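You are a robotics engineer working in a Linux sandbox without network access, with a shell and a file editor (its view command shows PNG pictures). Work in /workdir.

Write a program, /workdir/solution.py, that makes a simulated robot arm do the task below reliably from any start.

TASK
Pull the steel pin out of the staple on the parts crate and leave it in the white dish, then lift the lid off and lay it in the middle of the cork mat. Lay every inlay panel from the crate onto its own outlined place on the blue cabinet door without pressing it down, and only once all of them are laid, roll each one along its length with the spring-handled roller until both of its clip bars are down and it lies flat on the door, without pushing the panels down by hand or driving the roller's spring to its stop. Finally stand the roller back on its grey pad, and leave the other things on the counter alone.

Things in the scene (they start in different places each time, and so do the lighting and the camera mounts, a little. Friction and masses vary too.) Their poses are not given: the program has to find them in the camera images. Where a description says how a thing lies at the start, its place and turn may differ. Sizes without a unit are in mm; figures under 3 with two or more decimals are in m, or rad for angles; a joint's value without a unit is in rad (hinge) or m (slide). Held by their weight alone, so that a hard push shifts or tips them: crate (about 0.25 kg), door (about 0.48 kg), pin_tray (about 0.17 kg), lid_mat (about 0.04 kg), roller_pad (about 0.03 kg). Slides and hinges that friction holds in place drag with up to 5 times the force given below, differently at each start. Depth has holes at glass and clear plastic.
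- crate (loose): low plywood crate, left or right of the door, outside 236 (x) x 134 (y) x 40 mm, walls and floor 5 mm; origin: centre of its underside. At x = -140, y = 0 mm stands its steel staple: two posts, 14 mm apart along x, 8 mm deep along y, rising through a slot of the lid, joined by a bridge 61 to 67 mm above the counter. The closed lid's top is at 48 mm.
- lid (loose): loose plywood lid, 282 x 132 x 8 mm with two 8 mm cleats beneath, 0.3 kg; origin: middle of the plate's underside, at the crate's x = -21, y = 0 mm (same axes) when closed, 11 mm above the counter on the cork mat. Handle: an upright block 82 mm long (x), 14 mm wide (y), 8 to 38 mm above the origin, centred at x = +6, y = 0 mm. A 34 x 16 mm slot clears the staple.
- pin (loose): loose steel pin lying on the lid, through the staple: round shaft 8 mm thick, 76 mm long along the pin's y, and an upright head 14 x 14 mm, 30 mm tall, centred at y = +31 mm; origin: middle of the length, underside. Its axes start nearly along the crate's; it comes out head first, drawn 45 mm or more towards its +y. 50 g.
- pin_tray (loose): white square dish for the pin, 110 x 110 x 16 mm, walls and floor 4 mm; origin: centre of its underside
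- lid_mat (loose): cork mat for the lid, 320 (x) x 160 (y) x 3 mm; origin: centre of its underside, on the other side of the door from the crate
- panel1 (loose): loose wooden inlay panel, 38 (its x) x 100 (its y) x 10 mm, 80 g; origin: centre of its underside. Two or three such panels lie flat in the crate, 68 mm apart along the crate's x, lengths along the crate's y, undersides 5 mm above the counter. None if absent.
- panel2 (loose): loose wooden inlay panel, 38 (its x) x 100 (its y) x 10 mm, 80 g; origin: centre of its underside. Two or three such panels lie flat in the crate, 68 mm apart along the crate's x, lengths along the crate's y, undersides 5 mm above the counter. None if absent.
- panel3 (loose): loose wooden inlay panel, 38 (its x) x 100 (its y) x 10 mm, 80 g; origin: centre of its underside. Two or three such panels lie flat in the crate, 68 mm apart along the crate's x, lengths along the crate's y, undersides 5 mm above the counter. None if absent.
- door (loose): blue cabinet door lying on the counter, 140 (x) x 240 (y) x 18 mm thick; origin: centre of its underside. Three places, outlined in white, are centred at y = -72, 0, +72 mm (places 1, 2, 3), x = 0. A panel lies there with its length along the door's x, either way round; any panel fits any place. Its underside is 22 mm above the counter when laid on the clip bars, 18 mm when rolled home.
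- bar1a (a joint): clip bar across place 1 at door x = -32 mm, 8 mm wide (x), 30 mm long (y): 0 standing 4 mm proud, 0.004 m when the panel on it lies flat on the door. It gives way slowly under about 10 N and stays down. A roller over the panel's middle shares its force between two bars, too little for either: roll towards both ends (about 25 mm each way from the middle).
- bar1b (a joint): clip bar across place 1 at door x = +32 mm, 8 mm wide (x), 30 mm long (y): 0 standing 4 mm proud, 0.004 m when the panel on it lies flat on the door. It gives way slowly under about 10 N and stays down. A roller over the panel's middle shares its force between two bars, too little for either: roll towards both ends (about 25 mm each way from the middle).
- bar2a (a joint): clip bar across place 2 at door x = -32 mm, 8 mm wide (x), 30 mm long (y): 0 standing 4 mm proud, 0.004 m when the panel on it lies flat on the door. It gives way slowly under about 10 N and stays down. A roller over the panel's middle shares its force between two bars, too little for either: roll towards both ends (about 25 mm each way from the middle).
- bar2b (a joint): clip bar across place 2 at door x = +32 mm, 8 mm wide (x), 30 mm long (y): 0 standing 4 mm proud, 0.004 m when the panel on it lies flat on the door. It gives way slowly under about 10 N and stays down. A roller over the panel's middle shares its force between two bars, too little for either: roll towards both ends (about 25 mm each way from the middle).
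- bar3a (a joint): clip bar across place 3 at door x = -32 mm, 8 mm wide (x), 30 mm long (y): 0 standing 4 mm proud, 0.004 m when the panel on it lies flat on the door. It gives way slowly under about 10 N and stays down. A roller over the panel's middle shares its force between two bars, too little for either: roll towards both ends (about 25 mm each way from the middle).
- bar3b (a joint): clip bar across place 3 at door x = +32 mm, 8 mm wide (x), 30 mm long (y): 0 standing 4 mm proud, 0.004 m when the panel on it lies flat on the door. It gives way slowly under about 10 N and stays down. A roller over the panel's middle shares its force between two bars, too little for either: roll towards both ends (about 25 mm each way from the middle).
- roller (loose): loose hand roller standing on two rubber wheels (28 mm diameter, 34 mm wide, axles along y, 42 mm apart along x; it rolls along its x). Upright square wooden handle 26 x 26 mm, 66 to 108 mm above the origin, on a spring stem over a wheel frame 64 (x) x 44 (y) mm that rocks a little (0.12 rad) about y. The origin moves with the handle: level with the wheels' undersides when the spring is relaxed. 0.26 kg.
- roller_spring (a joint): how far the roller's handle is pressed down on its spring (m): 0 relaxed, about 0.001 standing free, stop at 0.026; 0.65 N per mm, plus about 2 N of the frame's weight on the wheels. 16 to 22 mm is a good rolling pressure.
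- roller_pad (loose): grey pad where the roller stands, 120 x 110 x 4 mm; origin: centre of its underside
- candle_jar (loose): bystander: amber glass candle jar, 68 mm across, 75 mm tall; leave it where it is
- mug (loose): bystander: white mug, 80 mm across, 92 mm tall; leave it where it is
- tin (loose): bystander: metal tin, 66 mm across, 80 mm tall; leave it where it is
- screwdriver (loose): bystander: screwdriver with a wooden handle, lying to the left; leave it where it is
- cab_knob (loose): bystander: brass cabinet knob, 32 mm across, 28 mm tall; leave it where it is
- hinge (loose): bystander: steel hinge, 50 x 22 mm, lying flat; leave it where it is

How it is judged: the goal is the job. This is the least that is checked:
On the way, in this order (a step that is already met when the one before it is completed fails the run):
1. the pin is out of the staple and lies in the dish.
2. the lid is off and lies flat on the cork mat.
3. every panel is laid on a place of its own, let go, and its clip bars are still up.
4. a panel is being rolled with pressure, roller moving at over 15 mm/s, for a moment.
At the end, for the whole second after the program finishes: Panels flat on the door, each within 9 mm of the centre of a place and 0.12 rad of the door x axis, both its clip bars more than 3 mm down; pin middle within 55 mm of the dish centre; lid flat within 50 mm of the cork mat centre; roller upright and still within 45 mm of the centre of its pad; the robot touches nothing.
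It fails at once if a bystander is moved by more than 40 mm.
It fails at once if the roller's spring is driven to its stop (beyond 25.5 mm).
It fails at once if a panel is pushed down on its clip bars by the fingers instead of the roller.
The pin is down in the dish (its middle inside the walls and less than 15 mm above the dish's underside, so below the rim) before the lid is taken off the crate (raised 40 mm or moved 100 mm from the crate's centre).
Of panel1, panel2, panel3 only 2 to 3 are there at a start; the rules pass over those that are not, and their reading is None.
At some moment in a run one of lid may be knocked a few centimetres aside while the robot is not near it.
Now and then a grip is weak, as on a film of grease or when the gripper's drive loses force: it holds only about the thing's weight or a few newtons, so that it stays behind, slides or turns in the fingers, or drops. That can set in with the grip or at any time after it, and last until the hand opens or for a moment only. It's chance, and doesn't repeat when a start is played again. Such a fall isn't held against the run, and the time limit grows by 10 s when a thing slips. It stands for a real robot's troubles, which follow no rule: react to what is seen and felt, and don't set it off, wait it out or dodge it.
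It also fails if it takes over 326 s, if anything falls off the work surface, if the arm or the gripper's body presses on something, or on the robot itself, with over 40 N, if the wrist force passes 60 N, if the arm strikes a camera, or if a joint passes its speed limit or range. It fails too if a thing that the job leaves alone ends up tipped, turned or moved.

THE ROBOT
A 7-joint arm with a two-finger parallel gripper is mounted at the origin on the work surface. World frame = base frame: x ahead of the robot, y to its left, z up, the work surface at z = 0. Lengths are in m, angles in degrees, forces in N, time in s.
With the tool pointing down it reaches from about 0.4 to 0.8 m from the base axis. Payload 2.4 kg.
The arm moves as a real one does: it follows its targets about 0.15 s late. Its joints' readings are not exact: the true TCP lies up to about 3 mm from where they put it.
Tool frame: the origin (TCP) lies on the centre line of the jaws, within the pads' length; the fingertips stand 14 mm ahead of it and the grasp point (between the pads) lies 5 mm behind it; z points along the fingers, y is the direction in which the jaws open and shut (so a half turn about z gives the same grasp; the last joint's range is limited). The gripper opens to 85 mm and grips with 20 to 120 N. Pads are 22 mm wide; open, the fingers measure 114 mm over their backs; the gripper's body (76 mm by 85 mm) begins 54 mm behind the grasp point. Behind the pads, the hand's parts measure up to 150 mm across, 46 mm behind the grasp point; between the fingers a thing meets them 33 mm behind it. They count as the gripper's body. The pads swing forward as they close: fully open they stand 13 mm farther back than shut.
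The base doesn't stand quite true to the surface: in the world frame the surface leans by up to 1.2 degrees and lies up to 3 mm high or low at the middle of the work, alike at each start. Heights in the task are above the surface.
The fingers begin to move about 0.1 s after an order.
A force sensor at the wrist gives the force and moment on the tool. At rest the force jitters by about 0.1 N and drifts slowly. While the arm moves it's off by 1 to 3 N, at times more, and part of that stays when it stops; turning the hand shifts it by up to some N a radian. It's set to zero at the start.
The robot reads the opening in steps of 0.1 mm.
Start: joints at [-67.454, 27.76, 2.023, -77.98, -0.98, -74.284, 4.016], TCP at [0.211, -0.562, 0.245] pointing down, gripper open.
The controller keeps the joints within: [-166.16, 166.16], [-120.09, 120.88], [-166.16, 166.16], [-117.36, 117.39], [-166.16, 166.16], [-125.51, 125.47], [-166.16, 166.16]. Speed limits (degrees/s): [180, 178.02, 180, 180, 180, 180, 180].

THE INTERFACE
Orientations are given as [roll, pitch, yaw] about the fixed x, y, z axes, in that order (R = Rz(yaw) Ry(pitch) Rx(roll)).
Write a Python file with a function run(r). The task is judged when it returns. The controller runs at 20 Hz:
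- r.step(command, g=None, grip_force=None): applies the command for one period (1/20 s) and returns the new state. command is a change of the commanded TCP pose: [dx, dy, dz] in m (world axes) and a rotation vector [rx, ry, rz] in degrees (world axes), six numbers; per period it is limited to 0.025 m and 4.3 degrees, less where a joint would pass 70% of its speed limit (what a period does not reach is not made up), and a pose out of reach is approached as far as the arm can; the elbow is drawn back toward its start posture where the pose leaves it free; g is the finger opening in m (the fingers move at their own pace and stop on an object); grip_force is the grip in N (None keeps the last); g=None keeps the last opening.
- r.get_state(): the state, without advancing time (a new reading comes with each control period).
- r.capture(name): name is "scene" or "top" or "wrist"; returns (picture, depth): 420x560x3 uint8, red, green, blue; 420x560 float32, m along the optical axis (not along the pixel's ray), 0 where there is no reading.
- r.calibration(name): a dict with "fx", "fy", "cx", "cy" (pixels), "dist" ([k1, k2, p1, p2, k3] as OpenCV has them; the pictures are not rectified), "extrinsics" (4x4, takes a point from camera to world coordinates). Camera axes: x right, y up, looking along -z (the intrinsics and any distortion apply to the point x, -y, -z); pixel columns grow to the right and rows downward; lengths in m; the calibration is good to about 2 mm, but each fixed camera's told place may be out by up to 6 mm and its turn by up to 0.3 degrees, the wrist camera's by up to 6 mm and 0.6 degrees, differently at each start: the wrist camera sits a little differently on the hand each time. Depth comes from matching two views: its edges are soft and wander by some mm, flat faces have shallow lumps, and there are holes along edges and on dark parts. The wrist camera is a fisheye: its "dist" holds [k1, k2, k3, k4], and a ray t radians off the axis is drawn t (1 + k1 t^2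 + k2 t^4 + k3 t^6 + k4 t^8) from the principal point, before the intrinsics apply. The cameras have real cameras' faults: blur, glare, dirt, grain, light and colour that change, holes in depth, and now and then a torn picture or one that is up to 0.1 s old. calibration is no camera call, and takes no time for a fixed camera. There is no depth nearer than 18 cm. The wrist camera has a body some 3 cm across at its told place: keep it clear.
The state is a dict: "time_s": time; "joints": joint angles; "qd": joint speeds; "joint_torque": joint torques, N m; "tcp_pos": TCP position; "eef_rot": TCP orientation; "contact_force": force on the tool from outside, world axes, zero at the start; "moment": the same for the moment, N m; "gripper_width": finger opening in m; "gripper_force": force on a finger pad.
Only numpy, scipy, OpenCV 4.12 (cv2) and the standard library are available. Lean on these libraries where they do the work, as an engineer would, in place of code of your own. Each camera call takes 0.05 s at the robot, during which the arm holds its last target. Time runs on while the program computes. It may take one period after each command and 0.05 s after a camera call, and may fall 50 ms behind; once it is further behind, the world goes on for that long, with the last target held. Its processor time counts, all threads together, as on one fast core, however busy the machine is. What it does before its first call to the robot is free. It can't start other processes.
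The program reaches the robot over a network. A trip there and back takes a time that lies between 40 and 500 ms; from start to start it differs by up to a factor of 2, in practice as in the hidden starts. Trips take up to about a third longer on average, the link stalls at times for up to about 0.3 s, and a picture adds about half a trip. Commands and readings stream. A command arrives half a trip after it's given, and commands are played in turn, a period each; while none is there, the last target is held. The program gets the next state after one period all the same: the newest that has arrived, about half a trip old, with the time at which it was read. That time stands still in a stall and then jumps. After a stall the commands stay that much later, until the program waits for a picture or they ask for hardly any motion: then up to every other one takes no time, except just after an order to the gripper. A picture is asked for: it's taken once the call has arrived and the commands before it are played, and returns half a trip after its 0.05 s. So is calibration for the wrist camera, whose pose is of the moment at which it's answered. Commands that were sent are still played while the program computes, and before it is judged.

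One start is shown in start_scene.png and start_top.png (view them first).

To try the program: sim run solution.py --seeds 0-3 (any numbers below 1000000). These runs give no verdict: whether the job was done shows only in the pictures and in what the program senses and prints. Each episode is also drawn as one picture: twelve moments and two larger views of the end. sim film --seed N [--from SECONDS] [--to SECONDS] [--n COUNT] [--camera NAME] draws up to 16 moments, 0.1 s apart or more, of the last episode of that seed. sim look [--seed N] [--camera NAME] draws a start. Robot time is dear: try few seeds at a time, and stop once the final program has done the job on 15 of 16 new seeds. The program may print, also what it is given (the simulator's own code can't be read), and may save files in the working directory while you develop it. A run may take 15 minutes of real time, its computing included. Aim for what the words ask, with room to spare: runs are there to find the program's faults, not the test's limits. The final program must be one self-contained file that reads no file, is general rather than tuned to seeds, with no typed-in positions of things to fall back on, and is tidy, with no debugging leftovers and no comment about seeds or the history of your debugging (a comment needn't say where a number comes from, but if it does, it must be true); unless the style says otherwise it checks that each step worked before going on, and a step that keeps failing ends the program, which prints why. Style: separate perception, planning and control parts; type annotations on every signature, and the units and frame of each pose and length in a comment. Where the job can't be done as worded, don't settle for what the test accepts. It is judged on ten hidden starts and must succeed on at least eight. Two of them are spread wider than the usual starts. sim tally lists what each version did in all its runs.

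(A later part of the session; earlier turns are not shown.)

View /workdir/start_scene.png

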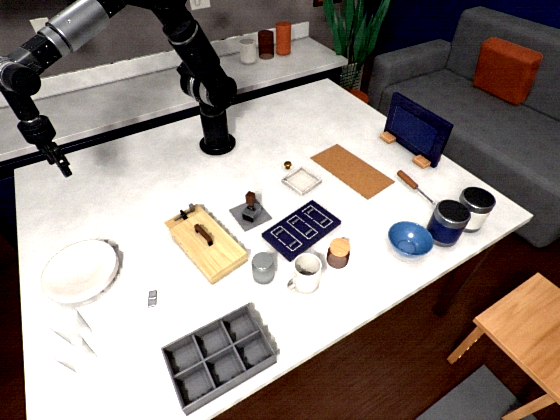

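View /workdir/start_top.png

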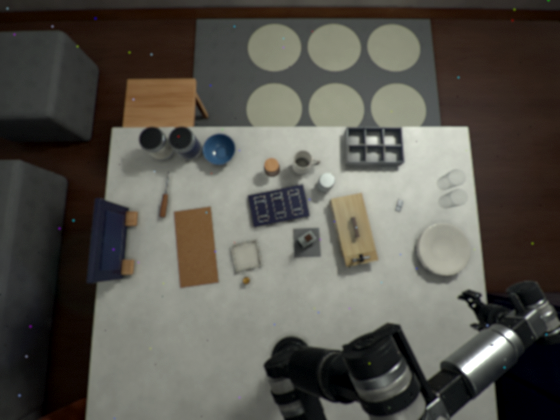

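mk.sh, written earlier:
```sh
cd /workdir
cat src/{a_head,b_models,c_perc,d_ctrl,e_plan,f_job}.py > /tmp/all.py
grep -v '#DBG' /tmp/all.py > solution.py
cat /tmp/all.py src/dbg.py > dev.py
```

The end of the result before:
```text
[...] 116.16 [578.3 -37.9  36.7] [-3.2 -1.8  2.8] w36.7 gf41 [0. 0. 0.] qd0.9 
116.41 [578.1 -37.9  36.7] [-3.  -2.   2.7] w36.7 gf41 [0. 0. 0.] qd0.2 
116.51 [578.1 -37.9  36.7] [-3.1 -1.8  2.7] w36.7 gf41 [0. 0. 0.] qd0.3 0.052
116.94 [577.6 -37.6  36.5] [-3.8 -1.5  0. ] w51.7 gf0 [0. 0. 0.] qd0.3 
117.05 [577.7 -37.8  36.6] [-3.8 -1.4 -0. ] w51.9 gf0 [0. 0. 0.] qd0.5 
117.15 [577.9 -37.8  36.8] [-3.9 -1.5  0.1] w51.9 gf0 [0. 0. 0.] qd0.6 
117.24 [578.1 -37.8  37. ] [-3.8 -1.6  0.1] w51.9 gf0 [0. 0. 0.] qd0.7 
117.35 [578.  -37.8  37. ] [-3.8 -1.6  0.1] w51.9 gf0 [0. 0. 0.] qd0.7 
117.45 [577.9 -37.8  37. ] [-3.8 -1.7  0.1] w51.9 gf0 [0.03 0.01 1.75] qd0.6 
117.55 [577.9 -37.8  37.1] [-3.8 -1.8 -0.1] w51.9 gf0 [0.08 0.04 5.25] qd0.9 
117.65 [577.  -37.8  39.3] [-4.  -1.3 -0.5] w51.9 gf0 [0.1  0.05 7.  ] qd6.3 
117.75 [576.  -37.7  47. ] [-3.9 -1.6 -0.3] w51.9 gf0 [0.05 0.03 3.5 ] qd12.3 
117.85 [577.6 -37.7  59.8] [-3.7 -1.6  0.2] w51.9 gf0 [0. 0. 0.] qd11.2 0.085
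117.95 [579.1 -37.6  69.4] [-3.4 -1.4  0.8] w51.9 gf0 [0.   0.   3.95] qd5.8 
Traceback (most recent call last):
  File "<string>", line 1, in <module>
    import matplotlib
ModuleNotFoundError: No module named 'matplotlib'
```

```bash
cd /workdir; python3 - <<'E'
import pickle,numpy as np
R=pickle.load(open('data/run_45834.pkl','rb'))
print([(round(s['time_s'],1),round(s['contact_force'][2])) for s,_,_ in R['log'] if s['contact_force'][2]>14])
def sub(p,a,b):
    s=open(p).read();assert s.count(a)==1,(p,a,s.count(a));open(p,'w').write(s.replace(a,b))
def span(p,a,b,new):
    s=open(p).read();i=s.index(a);j=s.index(b,i);open(p,'w').write(s[:i]+new+s[j:])
c='src/d_ctrl.py';j='src/f_job.py'
span(c,"        while self.time() < played + SERVO_LAG","    def trim",'''        moving = True
        while self.time() < played + SERVO_LAG or (moving and self.time() < played + 1):
            if stop is not None and stop():
                return False
            before = self.hand()
            self.step(self.target)
            moving = np.abs(self.hand() - before).max() > 0.0004
        return True

''')
sub(c,"SERVO_LAG = 0.35","SERVO_LAG = 0.30")
sub(c,'''            before = self.width()
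            self.hold(3 * PERIOD)''','''            before = self.width()
            self.hold(2 * PERIOD)''')
sub(c,'''    def preset(''','''    def bear(self, start: Pose, end: Pose, speed: float, sink: Callable[[], float]) -> None:
        """Move from `start` to `end` at `speed` (m/s), lower by what `sink` asks for each period (m)."""
        count = int(np.ceil(np.linalg.norm(end[:3, 3] - start[:3, 3]) / speed / PERIOD))
        for done in np.linspace(0, 1, count + 1)[1:]:
            self.step(pose(*(done * (end[:3, 3] - start[:3, 3]))) @ start @ pose(z=-sink()))

    def preset(''') if 0 else None
sub(c,'''class Cameras:''','''class Press:
    """Keeps the held roller's spring at a set compression, by the wrist force, as the panel under it sinks."""

    def __init__(self, arm: Arm, home: Pose, hanging: float) -> None:
        """`home` is the hand when the wheels just touch the middle of the panel lying flat on the door;
        `hanging` is the vertical force reading (N) while the roller hangs free."""
        self.arm, self.home, self.hanging = arm, home, hanging
        self.along = 0.0                    # m from the panel's middle, along the hand's y
        self.depth = -float(relative(home, arm.target)[2, 3])   # m of the commanded hand below `home`

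    def squeeze(self) -> float:
        """The spring's compression (m)."""
        return float(self.arm.force()[2] - self.hanging - FRAME_WEIGHT) / SPRING_RATE

    def surface(self) -> float:
        """How far the panel under the wheels is above lying flat (m)."""
        return float(relative(self.home, self.arm.hand())[2, 3]) + self.squeeze()

    def firm(self) -> bool:
        """Whether the roller presses about as hard as it should."""
        return self.squeeze() > 0.014

    def step(self, along: float) -> None:
        """One period: roll to `along` (m) and correct the pressure."""
        gain = 0.4 * PERIOD / (self.arm.trip + SERVO_LAG)
        self.along, self.depth = along, min(self.depth + gain * (SQUEEZE - self.squeeze()), DEEPEST)
        self.arm.step(self.home @ pose(0, along, -self.depth))

    def start(self) -> None:
        """Press down as far as is safe with both clip bars still up."""
        self.depth = SQUEEZE - BAR_PROUD
        self.arm.move(self.home @ pose(z=-self.depth), ROLL_SPEED)
        self.arm.settle()

    def roll_to(self, along: float) -> bool:
        """Roll to `along` (m). False if the pressure is lost."""
        count = int(np.ceil(abs(along - self.along) / ROLL_SPEED / PERIOD))
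        for waypoint in np.linspace(self.along, along, count + 1)[1:]:
            self.step(waypoint)
            if not self.firm():
                return False
        return True

    def dwell(self, least: float) -> bool:
        """Stay for `least` seconds or more, until the panel stops sinking. False if the pressure is lost."""
        heights: list[float] = []
        while len(heights) * PERIOD < least + 3.0 and self.firm():
            self.step(self.along)
            heights.append(self.surface())
            if len(heights) * PERIOD > least and np.mean(heights[-12:-6]) - np.mean(heights[-6:]) < 0.0001:
                break
        print('   dwell',len(heights),np.round(np.array(heights[::4])*1000,1),round(self.squeeze()*1000,1),round(self.depth*1000,1)) #DBG
        return self.firm()


class Cameras:''')
sub(c,"SERVO_LAG = 0.30 ",'''SPRING_RATE, FRAME_WEIGHT = 650.0, 2.0      # N/m and N: the roller's spring, and its frame on the wheels
SQUEEZE = 0.0205                            # m: the spring's compression while rolling
DEEPEST = 0.0215                            # m: the most it is ever asked for on a panel that lies flat
ROLL_SPEED = 0.035                          # m/s
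SERVO_LAG = 0.30 ''')
span(j,"SPRING_RATE,","\n\ndef raised","STROKE = 0.025                              # m each way from a panel's middle\n")
span(j,"        touch = arm.feel(hand, 5.0","        if touch is not None and not blocked",'''        past_top = hand @ pose(z=0.0 if askew else max(0.0, clear - 0.013))
        touch = arm.feel(past_top, 5.0, 0.003)
        if touch is None and past_top[2, 3] > hand[2, 3]:
            touch = arm.feel(hand, 5.0, 0.008)
        blocked = touch is not None and relative(hand, touch)[2, 3] > 0.003
''')
sub(j,"        self.travel(hand @ pose(z=clear + 0.03 * (lean(thing, self.layout.counter) > 0.1)))\n","        askew = lean(thing, self.layout.counter) > 0.1\n        self.travel(hand @ pose(z=clear + 0.02 * askew))\n")
sub(j,"self.arm.feel(hand @ pose(z=-0.003), limit, overrun)","self.arm.feel(hand @ pose(z=-0.0012), limit, overrun)")
sub(j,"self.arm.move(touch @ pose(z=0.0003), NEAR)","self.arm.move(touch @ pose(z=0.0004), NEAR)")
span(j,"    def roll(self","    def proud_panels",'''    def roll(self, panel: Pose, dwell: float) -> None:
        """Roll a panel to both its ends with the held roller, staying at each for `dwell` (s) or more."""
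        arm, grasp = self.arm, self.held[1]
        flat = onto(self.layout.door, panel @ pose(yaw=np.pi / 2), DOOR_TOP + PANEL_THICK)
        home = nearest_turn(flat @ grasp.hand, arm.target)
        proud = float(np.clip(relative(flat, panel)[2, 3] + PANEL_THICK, 0, BAR_PROUD))
        if not self.travel(home @ pose(z=proud + 0.012)):
            return self.roller_lost()
        hanging = arm.hold(0.15)[2]
        for _ in range(TRIES):
            touch = arm.feel(home @ pose(z=-0.012), 3.5, 0.005)
            press = Press(arm, home, hanging)
            self.say(f'roll touch {touch is not None} squeeze {press.squeeze()*1000:.1f} surface {press.surface()*1000:.1f} proud {proud*1000:.1f}') #DBG
            if self.slipped():
                break
            if touch is not None and -0.002 < press.surface() < proud + 0.002:
                press.start()
                if all(press.roll_to(end) and press.dwell(dwell) for end in (STROKE, -STROKE)) and press.roll_to(0.0):
                    arm.move(home @ pose(z=0.004), NEAR)
                    return
            self.say("the roller has slid in the fingers")
            self.regrip(home @ pose(z=proud / 2 - SPRING_FREE))
        self.release()
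        self.roller_lost()

    def regrip(self, standing: Pose) -> None:
        """Grip the roller afresh where it stands between the fingers; `standing` is the hand's pose for it."""
        arm, grasp = self.arm, self.held[1]
        arm.move(onto(arm.target, standing), ROLL_SPEED)
        arm.fingers(grasp.width + 0.008)
        arm.move(standing, NEAR)
        arm.fingers(0.0, grasp.force)
        arm.move(standing @ pose(z=0.008), NEAR)
        arm.settle()

''')
sub('src/e_plan.py','def plan_transfer','''def nearest_turn(hand: Pose, present: Pose) -> Pose:
    """The hand pose or its half turn, whichever is nearer the present one and within the wrist's range."""
    return min((hand, hand @ pose(yaw=np.pi)),
               key=lambda option: (strain(option) > WRIST_RANGE, abs(angles_of(option)[2] - angles_of(present)[2])))


def plan_transfer''')
sub(j,"self.roll(panel, 0.018 + 0.001 * min(attempt, 1), 0.8 * (1 + attempt))","self.roll(panel, 1.0 + attempt)")
sub(j,'''        """Grip the roller by its handle, wherever it stands."""
        for _ in range(TRIES):
            self.find_roller()
''','''        """Grip the roller by its handle, wherever it stands; `seen` says that it has just been looked at."""
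        for attempt in range(TRIES):
            if attempt or not seen:
                self.find_roller()
''')
sub(j,"def take_roller(self)","def take_roller(self, seen: bool = False)")
sub(j,"        layout.pad = pad.pose\n","        layout.pad = pad.pose\n        self.take_roller(seen=True)\n")
sub(j,'''    def roll_panels(self, count: int) -> None:
        """Roll the panels until each lies flat, and stand the roller back on its pad."""
        layout = self.layout
        proud = self.proud_panels(count)
''','''    def roll_panels(self, panels: list[Pose]) -> None:
        """Roll the laid panels until each lies flat, and stand the roller back on its pad."""
        layout, proud = self.layout, panels
''')
sub(j,"proud = self.proud_panels(count)","proud = self.proud_panels(len(panels))")
sub(j,"def lay_panels(self) -> int:\n        \"\"\"Lay every panel on a place of its own. Returns how many there are.","def lay_panels(self) -> list[Pose]:\n        \"\"\"Lay every panel on a place of its own. Returns their poses there.")
span(j,"            if not astray:\n","                astray = sorted(loose",'''            if not astray:
                loose: list[Pose] = []
                for distance in (0.28, 0.32):
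                    if not loose and len(laid) < len(PLACE_YS):
                        view, loose = self.look_in_crate(distance)
                count = min(len(PLACE_YS), max(count, len(laid) + len(loose)))
                if not loose and len(laid) >= count:
                    self.say(f"all {count} panels are laid")
                    return laid
''')
sub(j,"self.put(goal @ pose(z=-0.002), 2.8, 0.004)","self.put(goal @ pose(z=-0.002), 2.8, 0.005)")
sub(j,"self.put(goal, 1.5, 0.0008)","self.put(goal, 1.5, 0.0009)")
E
bash mk.sh; time sim run dev.py --seeds 1-4
```

```text
[(47.0, 16), (47.1, 19), (47.3, 32), (47.3, 28), (47.4, 25), (47.4, 25), (47.5, 25), (47.5, 24), (47.6, 25), (47.6, 24), (47.7, 24), (47.8, 22), (94.3, 19), (94.4, 20), (94.5, 19), (94.6, 16), (94.6, 15), (94.7, 15), (94.7, 15), (94.8, 14), (94.8, 14), (94.9, 14)]
seed 1: ran (224.07 s, 7.61 s of it while the program computed)
  peaks (forces smoothed over 0.04 s; joint_speed as a share of its limit): {'wrist_N': 18.23, 'joint_speed': 0.4}
  printed:
    [  8.4 s] cal [ 1.498  -3.567  -0.1304] 0.71 rot [-0.1772 -0.1442  0.0324]
    [ 10.8 s] sight door 0.94 [ 0.6144 -0.0846 -0.0002] off 0.0009
    [ 15.5 s] touch -0.42 trip 0.083
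    [ 15.5 s] wrist camera calibrated
    [ 18.5 s] sight mat 0.85 [ 0.488   0.3791 -0.002 ] off 0.0073
    [ 20.9 s] sight dish 0.66 [ 0.4638  0.165  -0.    ] off 0.0009
    [ 23.7 s] lid 0.88 [ 0.4824 -0.3615  0.0431] 0.0400 lean 0.000 yaw 0.177
    [ 23.7 s] staple 0.83
    [ 25.6 s] pin 0.72 [ 2.0595  3.0271 -0.0677] -0.030
    [ 29.9 s] took w=0.0130 touch=False err=[ 0.0883 -0.2278  0.3695] F=[-0.3668 -0.0806 -0.3821]
    [ 40.0 s] put touch=[ 0.3888  0.3094 -0.012 ] w=0.0130
    [ 42.8 s] the pin lies in the dish
    [ 45.5 s] lid 0.88 [ 0.4752 -0.3732  0.0432] 0.0400 lean 0.000 yaw 0.186
    [ 51.2 s] took w=0.0132 touch=False err=[ 0.0398 -0.072   0.0954] F=[1.8524 2.597  4.854 ]
    [ 61.8 s] put touch=[0.1492 0.3929 0.0206] w=0.0132
    [ 65.5 s] lid 0.89 [0.4891 0.3796 0.0086] 0.0109 lean 0.000 yaw 0.267
    [ 65.5 s] mat 0.34 moved 0.0003 lid off 0.0012
    [ 65.5 s] the lid lies on the mat
    [ 69.4 s] crate 0.68 0.91 [70.8  1.6  4.8] l0.001 | 0.91 [0.4 1.3 4.9] l0.003 | 0.90 [-66.7  -1.2   5.1] l0.004
    [ 74.0 s] took w=0.0366 touch=False err=[0.1877 0.4088 0.9361] F=[ 0.155  -0.1587  2.7105]
    [ 80.3 s] put touch=[0.3148 0.0817 0.8028] w=0.0366
    [ 83.1 s] door 0.87 0.90 [ 0.6 71.2 21.9] 0.005 l0.005 | 0.58 [-144.  -266.2    5. ] -1.473 l0.002
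    [ 85.6 s] crate 0.70 0.91 [0.5 1.4 4.9] l0.004 | 0.91 [-66.3  -1.2   5. ] l0.002
    [ 90.0 s] took w=0.0367 touch=False err=[-0.0014  0.1456  0.2957] F=[-0.343   0.5     3.3485]
    [ 96.2 s] put touch=[0.4948 0.0016 0.2636] w=0.0367
    [ 98.8 s] door 0.80 0.90 [ 1.2 -0.3 22. ] 0.002 l0.003 | 0.90 [ 0.4 71.2 21.9] 0.008 l0.002
    [101.2 s] crate 0.70 0.92 [-66.5  -1.3   5. ] l0.006
    [105.6 s] took w=0.0367 touch=False err=[0.0644 0.0903 0.2281] F=[-0.0152  0.1522  3.3845]
    [111.3 s] put touch=[ 0.8277 -0.3286  0.6356] w=0.0367
    [114.0 s] door 0.72 0.91 [  1.8 -72.8  22.1] 0.005 l0.003 | 0.91 [ 0.2 71.4 21.9] 0.007 l0.003 | 0.90 [ 1.2 -0.4 21.9] 0.003 l0.004
    [114.0 s] all 3 panels are laid
    [115.9 s] roller 0.59 [ 0.415  -0.1061  0.0057] h 0.0033 lean 0.006
    [115.9 s] pad 0.66
    [122.0 s] took w=0.0249 touch=False err=[-0.1338  0.0268 -0.1795] F=[-0.382  -0.1677  0.3235]
    [126.0 s] roll touch True squeeze 3.5 surface 3.8 proud 4.0
       dwell 21 [2.8 1.9 1.  1.1 1.  1.1] 18.0 20.2
       dwell 26 [ 1.4 -0.1  0.4  0.6  0.4  0.4  0.3] 20.1 21.1
    [136.3 s] roll touch True squeeze 3.7 surface 4.6 proud 3.9
       dwell 21 [3.5 2.7 2.1 1.8 1.9 2.1] 18.8 19.1
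       dwell 21 [1.8 1.1 0.5 0.4 0.5 0.4] 19.2 20.7
    [146.0 s] roll touch True squeeze 3.4 surface 4.6 proud 3.9
       dwell 36 [3.5 2.8 2.5 2.4 2.2 2.  2.  1.7 1.7] 19.4 20.2
       dwell 21 [1.6 1.3 0.3 0.4 0.3 0.4] 19.3 20.8
    [157.7 s] put touch=[ 0.0148 -0.1053  0.7929] w=0.0249
    [161.9 s] roller 0.63 [ 0.4146 -0.1266  0.006 ] h 0.0032 lean 0.010
    [161.9 s] the roller stands on its pad
    [164.1 s] door 0.74 0.92 [ 0.9  0.8 18.6] 0.002 l0.011 | 0.91 [  1.7 -73.1  18.6] 0.002 l0.010 | 0.91 [ 0.4 71.8 18.5] 0.000 l0.011
    [164.1 s] gaps [[0.8848 0.1776]
     [0.9095 0.2399]
     [0.7795 0.1309]]
    [166.1 s] roller 0.63 [ 0.4141 -0.127   0.0058] h 0.0033 lean 0.002
    [172.0 s] took w=0.0249 touch=False err=[-0.1188  0.0584 -0.1912] F=[-0.2099  0.2524  0.7137]
    [176.4 s] roll touch True squeeze 3.4 surface 0.3 proud 0.6
       dwell 41 [ 0.  -0.5 -0.2 -0.5 -0.5 -0.6 -0.5 -0.6 -0.7 -0.8 -0.8] 18.7 21.5
       dwell 41 [-0.4 -0.5 -0.7 -0.2 -0.6 -0.5 -0.6 -0.6 -0.4 -0.6 -0.4] 19.9 21.5
    [188.4 s] roll touch True squeeze 2.7 surface 0.3 proud 0.6
       dwell 41 [ 0.  -0.4 -0.4 -0.6 -0.5 -0.5 -0.5 -0.3 -0.4 -0.5 -0.3] 19.3 21.5
       dwell 41 [-0.1 -0.4 -0.6 -0.5 -0.5 -0.3 -0.5 -0.5 -0.4 -0.3 -0.5] 19.8 21.5
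    [200.2 s] roll touch True squeeze 3.2 surface 0.9 proud 0.5
       dwell 41 [ 1.3 -0.6  0.3  0.2  0.3  0.1  0.3  0.3  0.2  0.2  0.3] 19.8 21.5
       dwell 41 [-0.1 -0.5 -0.5 -0.3 -0.2 -0.2 -0.2 -0.3 -0.4 -0.4 -0.5] 19.9 21.5
    [213.5 s] put touch=[ 0.0318 -0.0998  1.2914] w=0.0249
    [217.1 s] roller 0.64 [ 0.4138 -0.1266  0.0055] h 0.0033 lean 0.009
    [217.1 s] the roller stands on its pad
    [219.4 s] door 0.74 0.92 [ 1.   1.7 18. ] 0.000 l0.001 | 0.92 [  2.  -73.5  18.1] 0.001 l0.001 | 0.91 [ 0.3 72.3 18. ] 0.000 l0.005
    [219.4 s] gaps [[-0.0596 -0.0499]
     [ 0.0696  0.0491]
     [-0.1323 -0.0572]]
    [219.4 s] every panel lies flat
    [222.1 s] lid 0.88 [0.4893 0.3795 0.0089] 0.0110 lean 0.000 yaw 0.266
    [222.1 s] mat 0.34 moved 0.0002 lid off 0.0012
    [222.1 s] the lid lies on the mat
    Done.
    KEY 64681
seed 2: ran (205.29 s, 8.1 s of it while the program computed)
  peaks (forces smoothed over 0.04 s; joint_speed as a share of its limit): {'wrist_N': 13.66, 'joint_speed': 0.39}
  printed:
    trim 4.3667 [-0.0001 -0.0015  0.0015] 0.0033339544174820672 [  5.2528  26.4906  17.1245 -76.2607  -7.912  -79.0509  97.8813]
    [  9.6 s] cal [4.0472 0.1679 0.0161] 0.11 rot [ 0.2325 -0.0028  0.0103]
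    [ 11.9 s] sight door 0.95 [ 0.5868  0.1381 -0.0029] off 0.0007
    [ 16.1 s] touch 1.11 trip 0.064
    [ 16.1 s] wrist camera calibrated
    [ 19.2 s] sight mat 0.82 [ 0.5289 -0.3514  0.0025] off 0.0036
    [ 21.3 s] sight dish 0.66 [ 0.5143 -0.1774  0.0013] off 0.0050
    [ 24.4 s] lid 0.78 [0.4659 0.3961 0.038 ] 0.0401 lean 0.000 yaw -0.170
    [ 24.4 s] staple 0.83
    [ 26.6 s] pin 0.71 [-0.3128  3.2574  0.1011] 0.032
    [ 31.4 s] took w=0.0130 touch=False err=[ 0.888  -0.3674  0.3322] F=[-1.198   0.9733 -0.4128]
    [ 44.0 s] put touch=[ 0.0942 -0.0753  0.2433] w=0.0130
    [ 46.9 s] the pin lies in the dish
    [ 49.8 s] lid 0.82 [0.4661 0.3963 0.038 ] 0.0400 lean 0.000 yaw -0.171
    [ 55.3 s] took w=0.0132 touch=False err=[-0.0437 -0.0074 -0.345 ] F=[-0.6042  0.6959  1.734 ]
    [ 65.6 s] put touch=[-0.2506 -0.0042 -0.6118] w=0.0132
    [ 69.4 s] lid 0.77 [ 0.5705 -0.3811  0.0117] 0.0098 lean 0.014 yaw -0.100
    [ 70.8 s] lid 0.79 [ 0.5709 -0.3813  0.0123] 0.0098 lean 0.015 yaw -0.100
    [ 70.8 s] mat 0.36 moved 0.0010 lid off 0.0508
    [ 76.3 s] took w=0.0130 touch=False err=[ 0.2028 -0.1829 -0.2026] F=[-0.9051  1.2974  0.0662]
    [ 83.0 s] put touch=[ 0.0594 -0.0219 -0.3146] w=0.0130
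    [ 86.9 s] lid 0.79 [ 0.5296 -0.3509  0.0133] 0.0110 lean 0.000 yaw -0.105
    [ 86.9 s] mat 0.34 moved 0.0008 lid off 0.0005
    [ 86.9 s] the lid lies on the mat
    [ 90.6 s] crate 0.70 0.92 [-66.8  -1.2   5. ] l0.003 | 0.91 [0.  3.7 4.9] l0.007
    [ 95.5 s] took w=0.0367 touch=False err=[ 1.032  -0.5494  0.0939] F=[-0.6457  1.9041  2.5724]
    [102.0 s] put touch=[0.2221 0.0148 0.061 ] w=0.0367
    [104.7 s] door 0.88 0.92 [ -1.4 -72.   22. ] 0.001 l0.005 | 0.53 [-72.1 247.4   4.9] 1.266 l0.002
    [106.9 s] crate 0.69 0.91 [-0.   3.9  4.9] l0.003
    [111.1 s] took w=0.0367 touch=False err=[ 0.5631 -0.3962 -0.1003] F=[-0.7445  1.6505  2.2938]
    [116.2 s] put touch=None w=0.0367
    [118.9 s] door 0.81 0.93 [ -1.6 -72.2  22.1] -0.007 l0.005 | 0.91 [ 0.4 -1.1 22. ] -0.008 l0.003
    [121.1 s] crate 0.70 
    [122.3 s] crate 0.69 
    [122.3 s] all 2 panels are laid
    [124.8 s] roller 0.62 [0.4501 0.0972 0.0037] h 0.0031 lean 0.023
    [124.8 s] pad 0.72
    [129.8 s] took w=0.0249 touch=False err=[-0.0233  0.0264 -0.2555] F=[-0.1017  0.6526  0.1843]
    [133.9 s] roll touch True squeeze 2.2 surface 4.2 proud 4.0
       dwell 21 [3.3 2.3 1.6 1.6 1.7 1.6] 18.7 19.7
       dwell 21 [1.8 0.8 0.3 0.4 0.2 0.2] 19.4 21.2
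    [143.8 s] roll touch True squeeze 3.7 surface 4.4 proud 4.0
       dwell 21 [3.9 4.4 2.5 2.3 2.2 2.4] 18.8 18.5
       dwell 24 [1.7 0.8 0.8 1.  0.7 0.6] 19.4 20.9
    [154.5 s] put touch=[ 0.0042  0.112  -0.1426] w=0.0249
    [158.2 s] roller 0.63 [0.424  0.0956 0.0041] h 0.0032 lean 0.008
    [158.2 s] the roller stands on its pad
    [159.9 s] door 0.82 0.92 [ -1.5 -72.3  18.6] -0.004 l0.010 | 0.91 [-0.2 -1.  18.9] -0.006 l0.018
    [159.9 s] gaps [[0.1887 0.8208]
     [0.2056 1.3821]]
    [161.6 s] roller 0.63 [0.4239 0.0956 0.004 ] h 0.0031 lean 0.008
    [167.6 s] took w=0.0249 touch=False err=[ 0.0947  0.0695 -0.2048] F=[-0.649   1.1237  0.0959]
    [171.4 s] roll touch True squeeze 4.3 surface 0.3 proud 0.6
       dwell 41 [-0.3 -0.4 -0.7 -0.8 -0.7 -0.8 -0.8 -0.6 -0.6 -0.6 -0.5] 19.4 21.5
       dwell 41 [-0.2  0.1  0.   0.   0.  -0.  -0.2 -0.1 -0.2 -0.1 -0.1] 20.3 21.5
    [183.0 s] roll touch True squeeze 4.0 surface 0.3 proud 0.9
       dwell 41 [-0.2 -0.4 -0.4 -0.5 -0.5 -0.3 -0.5 -0.6 -0.6 -0.7 -0.6] 18.8 21.5
       dwell 41 [-0.6 -0.7 -0.5 -0.7 -0.7 -0.6 -0.7 -0.6 -0.6 -0.8 -0.8] 19.3 21.5
    [195.1 s] put touch=[0.0028 0.0077 0.1925] w=0.0249
    [198.9 s] roller 0.62 [0.4249 0.0963 0.0041] h 0.0032 lean 0.015
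    [198.9 s] the roller stands on its pad
    [200.9 s] door 0.82 0.92 [ -1.9 -72.3  18.1] 0.001 l0.002 | 0.92 [-0.4 -1.  18.1] -0.011 l0.002
    [200.9 s] gaps [[-0.0412 -0.0084]
     [-0.093  -0.0019]]
    [200.9 s] every panel lies flat
    [203.4 s] lid 0.78 [ 0.5295 -0.351   0.0133] 0.0110 lean 0.000 yaw -0.104
    [203.4 s] mat 0.34 moved 0.0001 lid off 0.0005
    [203.4 s] the lid lies on the mat
    Done.
    KEY 78215
seed 3: ran (245.03 s, 8.32 s of it while the program computed)
  peaks (forces smoothed over 0.04 s; joint_speed as a share of its limit): {'wrist_N': 18.45, 'joint_speed': 0.4}
  printed:
    [  8.6 s] cal [-0.8966  0.774  -0.093 ] 0.24 rot [-0.2952 -0.1702 -0.0136]
    [ 10.9 s] sight door 0.94 [ 0.592  -0.0452  0.0016] off 0.0005
    [ 16.2 s] touch -2.21 trip 0.137
    [ 16.2 s] wrist camera calibrated
    [ 18.8 s] sight mat 0.85 [ 0.536   0.3368 -0.0022] off 0.0052
    [ 21.4 s] sight dish 0.63 [ 0.4077 -0.1246  0.0028] off 0.0029
    [ 23.8 s] lid 0.88 [ 0.4524 -0.3166  0.0434] 0.0400 lean 0.001 yaw 0.033
    [ 23.8 s] staple 0.84
    [ 25.5 s] pin 0.70 [ 1.1643  6.0595 -0.3388] -0.022
    [ 29.5 s] took w=0.0130 touch=False err=[-0.0098 -0.3609 -0.5468] F=[0.1455 0.4802 7.539 ]
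    [ 37.2 s] put touch=[-0.2723 -0.1719 -0.7211] w=0.0130
    [ 40.9 s] the pin lies in the dish
    [ 43.1 s] lid 0.89 [ 0.452  -0.3163  0.0433] 0.0399 lean 0.000 yaw 0.031
    [ 48.4 s] took w=0.0130 touch=False err=[-0.0383  0.0515 -0.0388] F=[ 0.241  -0.4485  2.7772]
    [ 57.5 s] put touch=[-0.5424  0.0234 -0.1287] w=0.0130
    [ 61.3 s] lid 0.78 [0.4884 0.3319 0.0091] 0.0109 lean 0.000 yaw -0.388
    [ 61.3 s] mat 0.39 moved 0.0005 lid off 0.0474
    [ 66.8 s] took w=0.0132 touch=False err=[-0.1313  0.0295 -0.1819] F=[-0.5641  0.3174 -0.2483]
    [ 73.8 s] put touch=[ 0.0767 -0.1299 -0.2417] w=0.0132
    [ 77.5 s] lid 0.78 [0.5359 0.3366 0.0084] 0.0109 lean 0.000 yaw -0.402
    [ 77.5 s] mat 0.34 moved 0.0004 lid off 0.0002
    [ 77.5 s] the lid lies on the mat
    [ 81.0 s] crate 0.68 0.92 [ 3.4 -1.7  4.9] l0.003 | 0.91 [68.6 -0.5  5.1] l0.007 | 0.90 [-66.    2.2   5. ] l0.000
    [ 85.7 s] took w=0.0367 touch=False err=[0.1499 0.28   0.6585] F=[0.2901 0.2944 3.766 ]
    [ 91.0 s] put touch=[0.1322 0.026  5.8308] w=0.0357
    [ 94.0 s] door 0.87 0.91 [ 0.1 70.8 21.9] 0.001 l0.005 | 0.54 [ -89.9 -240.1    5.1] 1.392 l0.005
    [ 96.5 s] crate 0.67 0.92 [68.4 -0.2  5.1] l0.002 | 0.90 [-66.2   2.2   5. ] l0.001
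    [100.9 s] took w=0.0367 touch=False err=[0.0428 0.325  0.6289] F=[ 0.3465 -0.0167  2.7904]
    [106.8 s] put touch=[0.0011 0.1167 0.3516] w=0.0367
    [109.5 s] door 0.80 0.91 [-0.1 70.9 21.9] -0.002 l0.002 | 0.89 [ 0. -1. 22.] 0.002 l0.001
    [112.0 s] crate 0.67 0.90 [-66.1   2.    5. ] l0.003
    [116.7 s] took w=0.0369 touch=False err=[ 0.3326 -0.2247  0.403 ] F=[ 0.4437 -0.5898 -0.7182]
    [117.1 s] the load has slipped out of the fingers
    [120.6 s] door 0.80 0.91 [ 0.  70.7 21.9] -0.001 l0.002 | 0.89 [-0.4 -1.1 22.1] 0.003 l0.004
    [123.0 s] crate 0.68 0.91 [-68.1   2.2   5. ] l0.005
    [127.5 s] took w=0.0367 touch=False err=[ 0.3664 -0.504   0.0465] F=[-0.8028  0.116   3.88  ]
    [133.4 s] put touch=[ 1.2633 -0.5687  0.5181] w=0.0367
    [136.2 s] door 0.72 0.91 [-0.1 70.9 21.9] -0.006 l0.002 | 0.91 [  1.3 -72.9  22. ] -0.008 l0.004 | 0.90 [-0.1 -1.1 22.1] 0.001 l0.004
    [136.2 s] all 3 panels are laid
    [138.4 s] roller 0.61 [0.4045 0.1247 0.0045] h 0.0031 lean 0.010
    [138.4 s] pad 0.70
    [144.7 s] took w=0.0249 touch=False err=[ 0.0424 -0.1545 -0.0301] F=[-0.6437 -0.914   0.19  ]
    [149.1 s] roll touch True squeeze 3.1 surface 4.7 proud 4.0
       dwell 35 [3.9 3.8 3.  2.6 2.2 2.1 2.1 1.9 2. ] 19.2 19.2
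       dwell 21 [1.4 0.5 0.7 0.6 0.8 0.8] 19.5 20.5
    [159.5 s] roll touch True squeeze 3.1 surface 5.2 proud 4.0
       dwell 21 [4.3 3.9 3.2 2.7 3.  2.7] 18.8 18.0
       dwell 21 [2.6 2.5 1.3 1.3 1.2 1.4] 19.3 20.0
    [169.3 s] roll touch True squeeze 3.6 surface 4.7 proud 3.9
       dwell 21 [4.6 2.9 2.5 2.5 2.5 2.6] 18.9 18.4
       dwell 21 [2.  1.4 1.1 1.3 1.3 1.4] 19.6 20.2
    [179.8 s] put touch=[ 0.1464 -0.0518  1.187 ] w=0.0249
    [183.5 s] roller 0.63 [0.4035 0.1223 0.0043] h 0.0031 lean 0.013
    [183.5 s] the roller stands on its pad
    [185.9 s] door 0.73 0.92 [-0.2 71.  18.7] -0.001 l0.016 | 0.92 [  1.9 -73.2  18.6] -0.004 l0.008 | 0.91 [-0.9 -0.4 19.1] 0.006 l0.019
    [185.9 s] gaps [[0.217  1.2293]
     [0.3573 0.8937]
     [0.474  1.6779]]
    [187.9 s] roller 0.64 [0.4034 0.1223 0.0042] h 0.0031 lean 0.007
    [193.9 s] took w=0.0249 touch=False err=[-0.2467 -0.0088 -0.1059] F=[ 0.1896  0.0882 -0.0887]
    [198.3 s] roll touch True squeeze 3.0 surface 1.0 proud 0.6
       dwell 41 [0.9 0.5 0.3 0.5 0.4 0.5 0.5 0.7 0.6 0.5 0.7] 20.4 21.5
       dwell 41 [ 0.4 -0.  -0.  -0.  -0.   0.1  0.2  0.1  0.3  0.1  0.3] 20.0 21.5
    [210.3 s] roll touch True squeeze 5.7 surface 0.5 proud 1.1
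       dwell 41 [-0.1  0.3  0.2  0.3  0.2  0.5  0.5  0.4  0.3  0.3  0.6] 20.0 21.5
       dwell 41 [ 0.3 -0.  -0.1 -0.  -0.2 -0.   0.  -0.  -0.2 -0.1 -0.2] 19.8 21.5
    [222.1 s] roll touch True squeeze 4.7 surface 0.9 proud 0.7
       dwell 41 [0.7 0.2 0.5 0.7 0.4 0.4 0.5 0.5 0.4 0.4 0.3] 19.8 21.5
       dwell 41 [ 0.4 -0.1  0.1  0.2  0.3  0.   0.1  0.1  0.2  0.2  0.2] 20.2 21.5
    [234.6 s] put touch=[-0.1339  0.1378  0.0637] w=0.0249
    [238.2 s] roller 0.63 [0.4039 0.1225 0.0041] h 0.0031 lean 0.002
    [238.2 s] the roller stands on its pad
    [240.4 s] door 0.74 0.92 [-0.7  1.  18.3] 0.001 l0.005 | 0.92 [-0.5 71.7 18.1] -0.004 l0.004 | 0.91 [  2.  -73.1  18.2] -0.003 l0.005
    [240.4 s] gaps [[ 0.3697  0.094 ]
     [ 0.1463 -0.0934]
     [ 0.2934  0.0213]]
    [240.4 s] every panel lies flat
    [242.9 s] lid 0.77 [0.5359 0.3367 0.0086] 0.0109 lean 0.001 yaw -0.403
    [242.9 s] mat 0.35 moved 0.0003 lid off 0.0003
    [242.9 s] the lid lies on the mat
    Done.
    KEY 18854
seed 4: ran (186.46 s, 7.91 s of it while the program computed)
  peaks (forces smoothed over 0.04 s; joint_speed as a share of its limit): {'wrist_N': 17.58, 'joint_speed': 0.39}
  printed:
    [  9.2 s] cal [-1.7055  0.2528 -0.0647] 0.21 rot [-0.1648 -0.1872 -0.0107]
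    [ 11.4 s] sight door 0.94 [ 0.602   0.0931 -0.0065] off 0.0004
    [ 15.4 s] touch 4.82 trip 0.088
    [ 15.4 s] wrist camera calibrated
    [ 18.3 s] sight mat 0.85 [ 0.467  -0.2401  0.0027] off 0.0049
    [ 20.9 s] sight dish 0.64 [ 0.4451 -0.0087  0.0015] off 0.0072
    [ 23.6 s] lid 0.79 [0.5052 0.3843 0.0378] 0.0399 lean 0.000 yaw -0.166
    [ 23.6 s] staple 0.84
    [ 25.2 s] pin 0.69 [0.1749 6.0624 0.0641] 0.033
    [ 29.4 s] took w=0.0130 touch=False err=[-0.1265  0.1655 -0.2014] F=[3.1629 1.1759 1.1358]
    [ 39.5 s] put touch=[-0.2986 -0.2179 -0.313 ] w=0.0130
    [ 42.3 s] the pin lies in the dish
    [ 44.8 s] lid 0.78 [0.505  0.3842 0.0378] 0.0399 lean 0.000 yaw -0.166
    [ 50.5 s] took w=0.0130 touch=False err=[-0.2317 -0.0701 -0.1185] F=[ 1.8669 -0.7003 -2.7294]
    [ 60.5 s] put touch=[ 0.0773 -0.3285 -0.2917] w=0.0130
    [ 64.2 s] lid 0.78 [ 0.4658 -0.2405  0.0137] 0.0109 lean 0.001 yaw -0.307
    [ 64.2 s] mat 0.35 moved 0.0003 lid off 0.0013
    [ 64.2 s] the lid lies on the mat
    [ 68.1 s] crate 0.65 0.92 [2.7 1.2 5. ] l0.003 | 0.91 [67.4  0.   4.8] l0.005
    [ 72.5 s] took w=0.0367 touch=False err=[ 0.8164 -0.8929  0.2685] F=[3.9631 1.5501 2.1824]
    [ 79.2 s] put touch=[ 0.4627 -0.1118  0.4907] w=0.0367
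    [ 81.8 s] door 0.87 0.91 [  0.7 -71.2  21.9] 0.002 l0.003
    [ 84.0 s] crate 0.65 0.91 [67.3  0.1  4.9] l0.001
    [ 88.6 s] took w=0.0367 touch=False err=[ 0.5609 -0.6234  0.0645] F=[3.6605 1.405  2.7812]
    [ 94.3 s] put touch=[ 0.3429 -0.0185 -0.1323] w=0.0367
    [ 97.0 s] door 0.80 0.91 [-0.1 -0.5 21.9] 0.013 l0.005 | 0.91 [  0.9 -71.4  22. ] -0.006 l0.003
    [ 99.1 s] crate 0.64 
    [100.5 s] crate 0.65 
    [100.5 s] all 2 panels are laid
    [102.8 s] roller 0.66 [0.4114 0.1766 0.0039] h 0.0028 lean 0.018
    [102.8 s] pad 0.69
    [108.9 s] took w=0.0249 touch=False err=[ 0.0468  0.3023 -0.243 ] F=[3.5896 2.2006 0.4544]
    [113.4 s] roll touch True squeeze 3.4 surface 4.5 proud 4.0
       dwell 24 [3.8 3.3 2.5 2.2 2.2 2.1] 19.3 18.6
       dwell 21 [1.2 0.6 0.7 0.7 0.6 0.9] 19.4 20.7
    [123.2 s] roll touch True squeeze 2.1 surface 4.2 proud 3.9
       dwell 21 [3.9 2.9 2.5 2.4 2.6 2.4] 19.0 18.6
       dwell 21 [2.4 0.9 0.9 1.1 1.2 1. ] 19.3 20.5
    [133.5 s] put touch=[ 0.1443 -0.052   0.313 ] w=0.0249
    [137.3 s] roller 0.63 [0.4104 0.1575 0.0039] h 0.0028 lean 0.001
    [137.3 s] the roller stands on its pad
    [139.5 s] door 0.81 0.92 [ 0.4 -0.3 19. ] 0.009 l0.020 | 0.92 [  0.5 -72.5  18.9] 0.002 l0.018
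    [139.5 s] gaps [[0.2945 1.5171]
     [0.237  1.3508]]
    [141.3 s] roller 0.63 [0.4102 0.1574 0.0038] h 0.0028 lean 0.006
    [147.4 s] took w=0.0249 touch=False err=[-0.0583  0.3031 -0.2916] F=[3.2696 1.5262 0.1735]
    [151.8 s] roll touch True squeeze 3.6 surface 0.5 proud 0.9
       dwell 41 [ 0.6 -0.6 -0.4 -0.4 -0.3 -0.5 -0.1 -0.4 -0.1 -0.3 -0.1] 19.6 21.5
       dwell 41 [-0.5 -0.2 -0.1 -0.2 -0.2 -0.2 -0.2 -0.2 -0.1 -0.  -0. ] 20.2 21.5
    [163.4 s] roll touch True squeeze 3.1 surface 1.2 proud 1.0
       dwell 41 [ 0.1 -0.2 -0.2  0.   0.   0.3  0.   0.2  0.2  0.2  0.2] 19.4 21.5
       dwell 41 [ 0.3 -0.5 -0.2 -0.3 -0.3 -0.4 -0.5 -0.2 -0.2 -0.4 -0.4] 19.7 21.5
    [175.7 s] put touch=[ 0.1895 -0.1701 -0.0635] w=0.0249
    [179.3 s] roller 0.62 [0.4099 0.1574 0.0039] h 0.0028 lean 0.001
    [179.3 s] the roller stands on its pad
    [181.4 s] door 0.81 0.92 [ 0.6 -0.1 18. ] 0.008 l0.001 | 0.92 [ -0.6 -73.   18. ] 0.005 l0.005
    [181.4 s] gaps [[-0.1217 -0.0862]
     [-0.0987 -0.0007]]
    [181.4 s] every panel lies flat
    [184.0 s] lid 0.78 [ 0.4661 -0.2405  0.0138] 0.0109 lean 0.000 yaw -0.307
    [184.0 s] mat 0.35 moved 0.0005 lid off 0.0015
    [184.0 s] the lid lies on the mat
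    Done.
    KEY 90303
seed 1 drawn, picture: /workdir/pics/film_31_1.png
seed 2 drawn, picture: /workdir/pics/film_31_2.png
seed 3 drawn, picture: /workdir/pics/film_31_3.png
seed 4 drawn, picture: /workdir/pics/film_31_4.png
4 run

real	8m9.539s
user	0m0.037s
sys	0m0.012s
```

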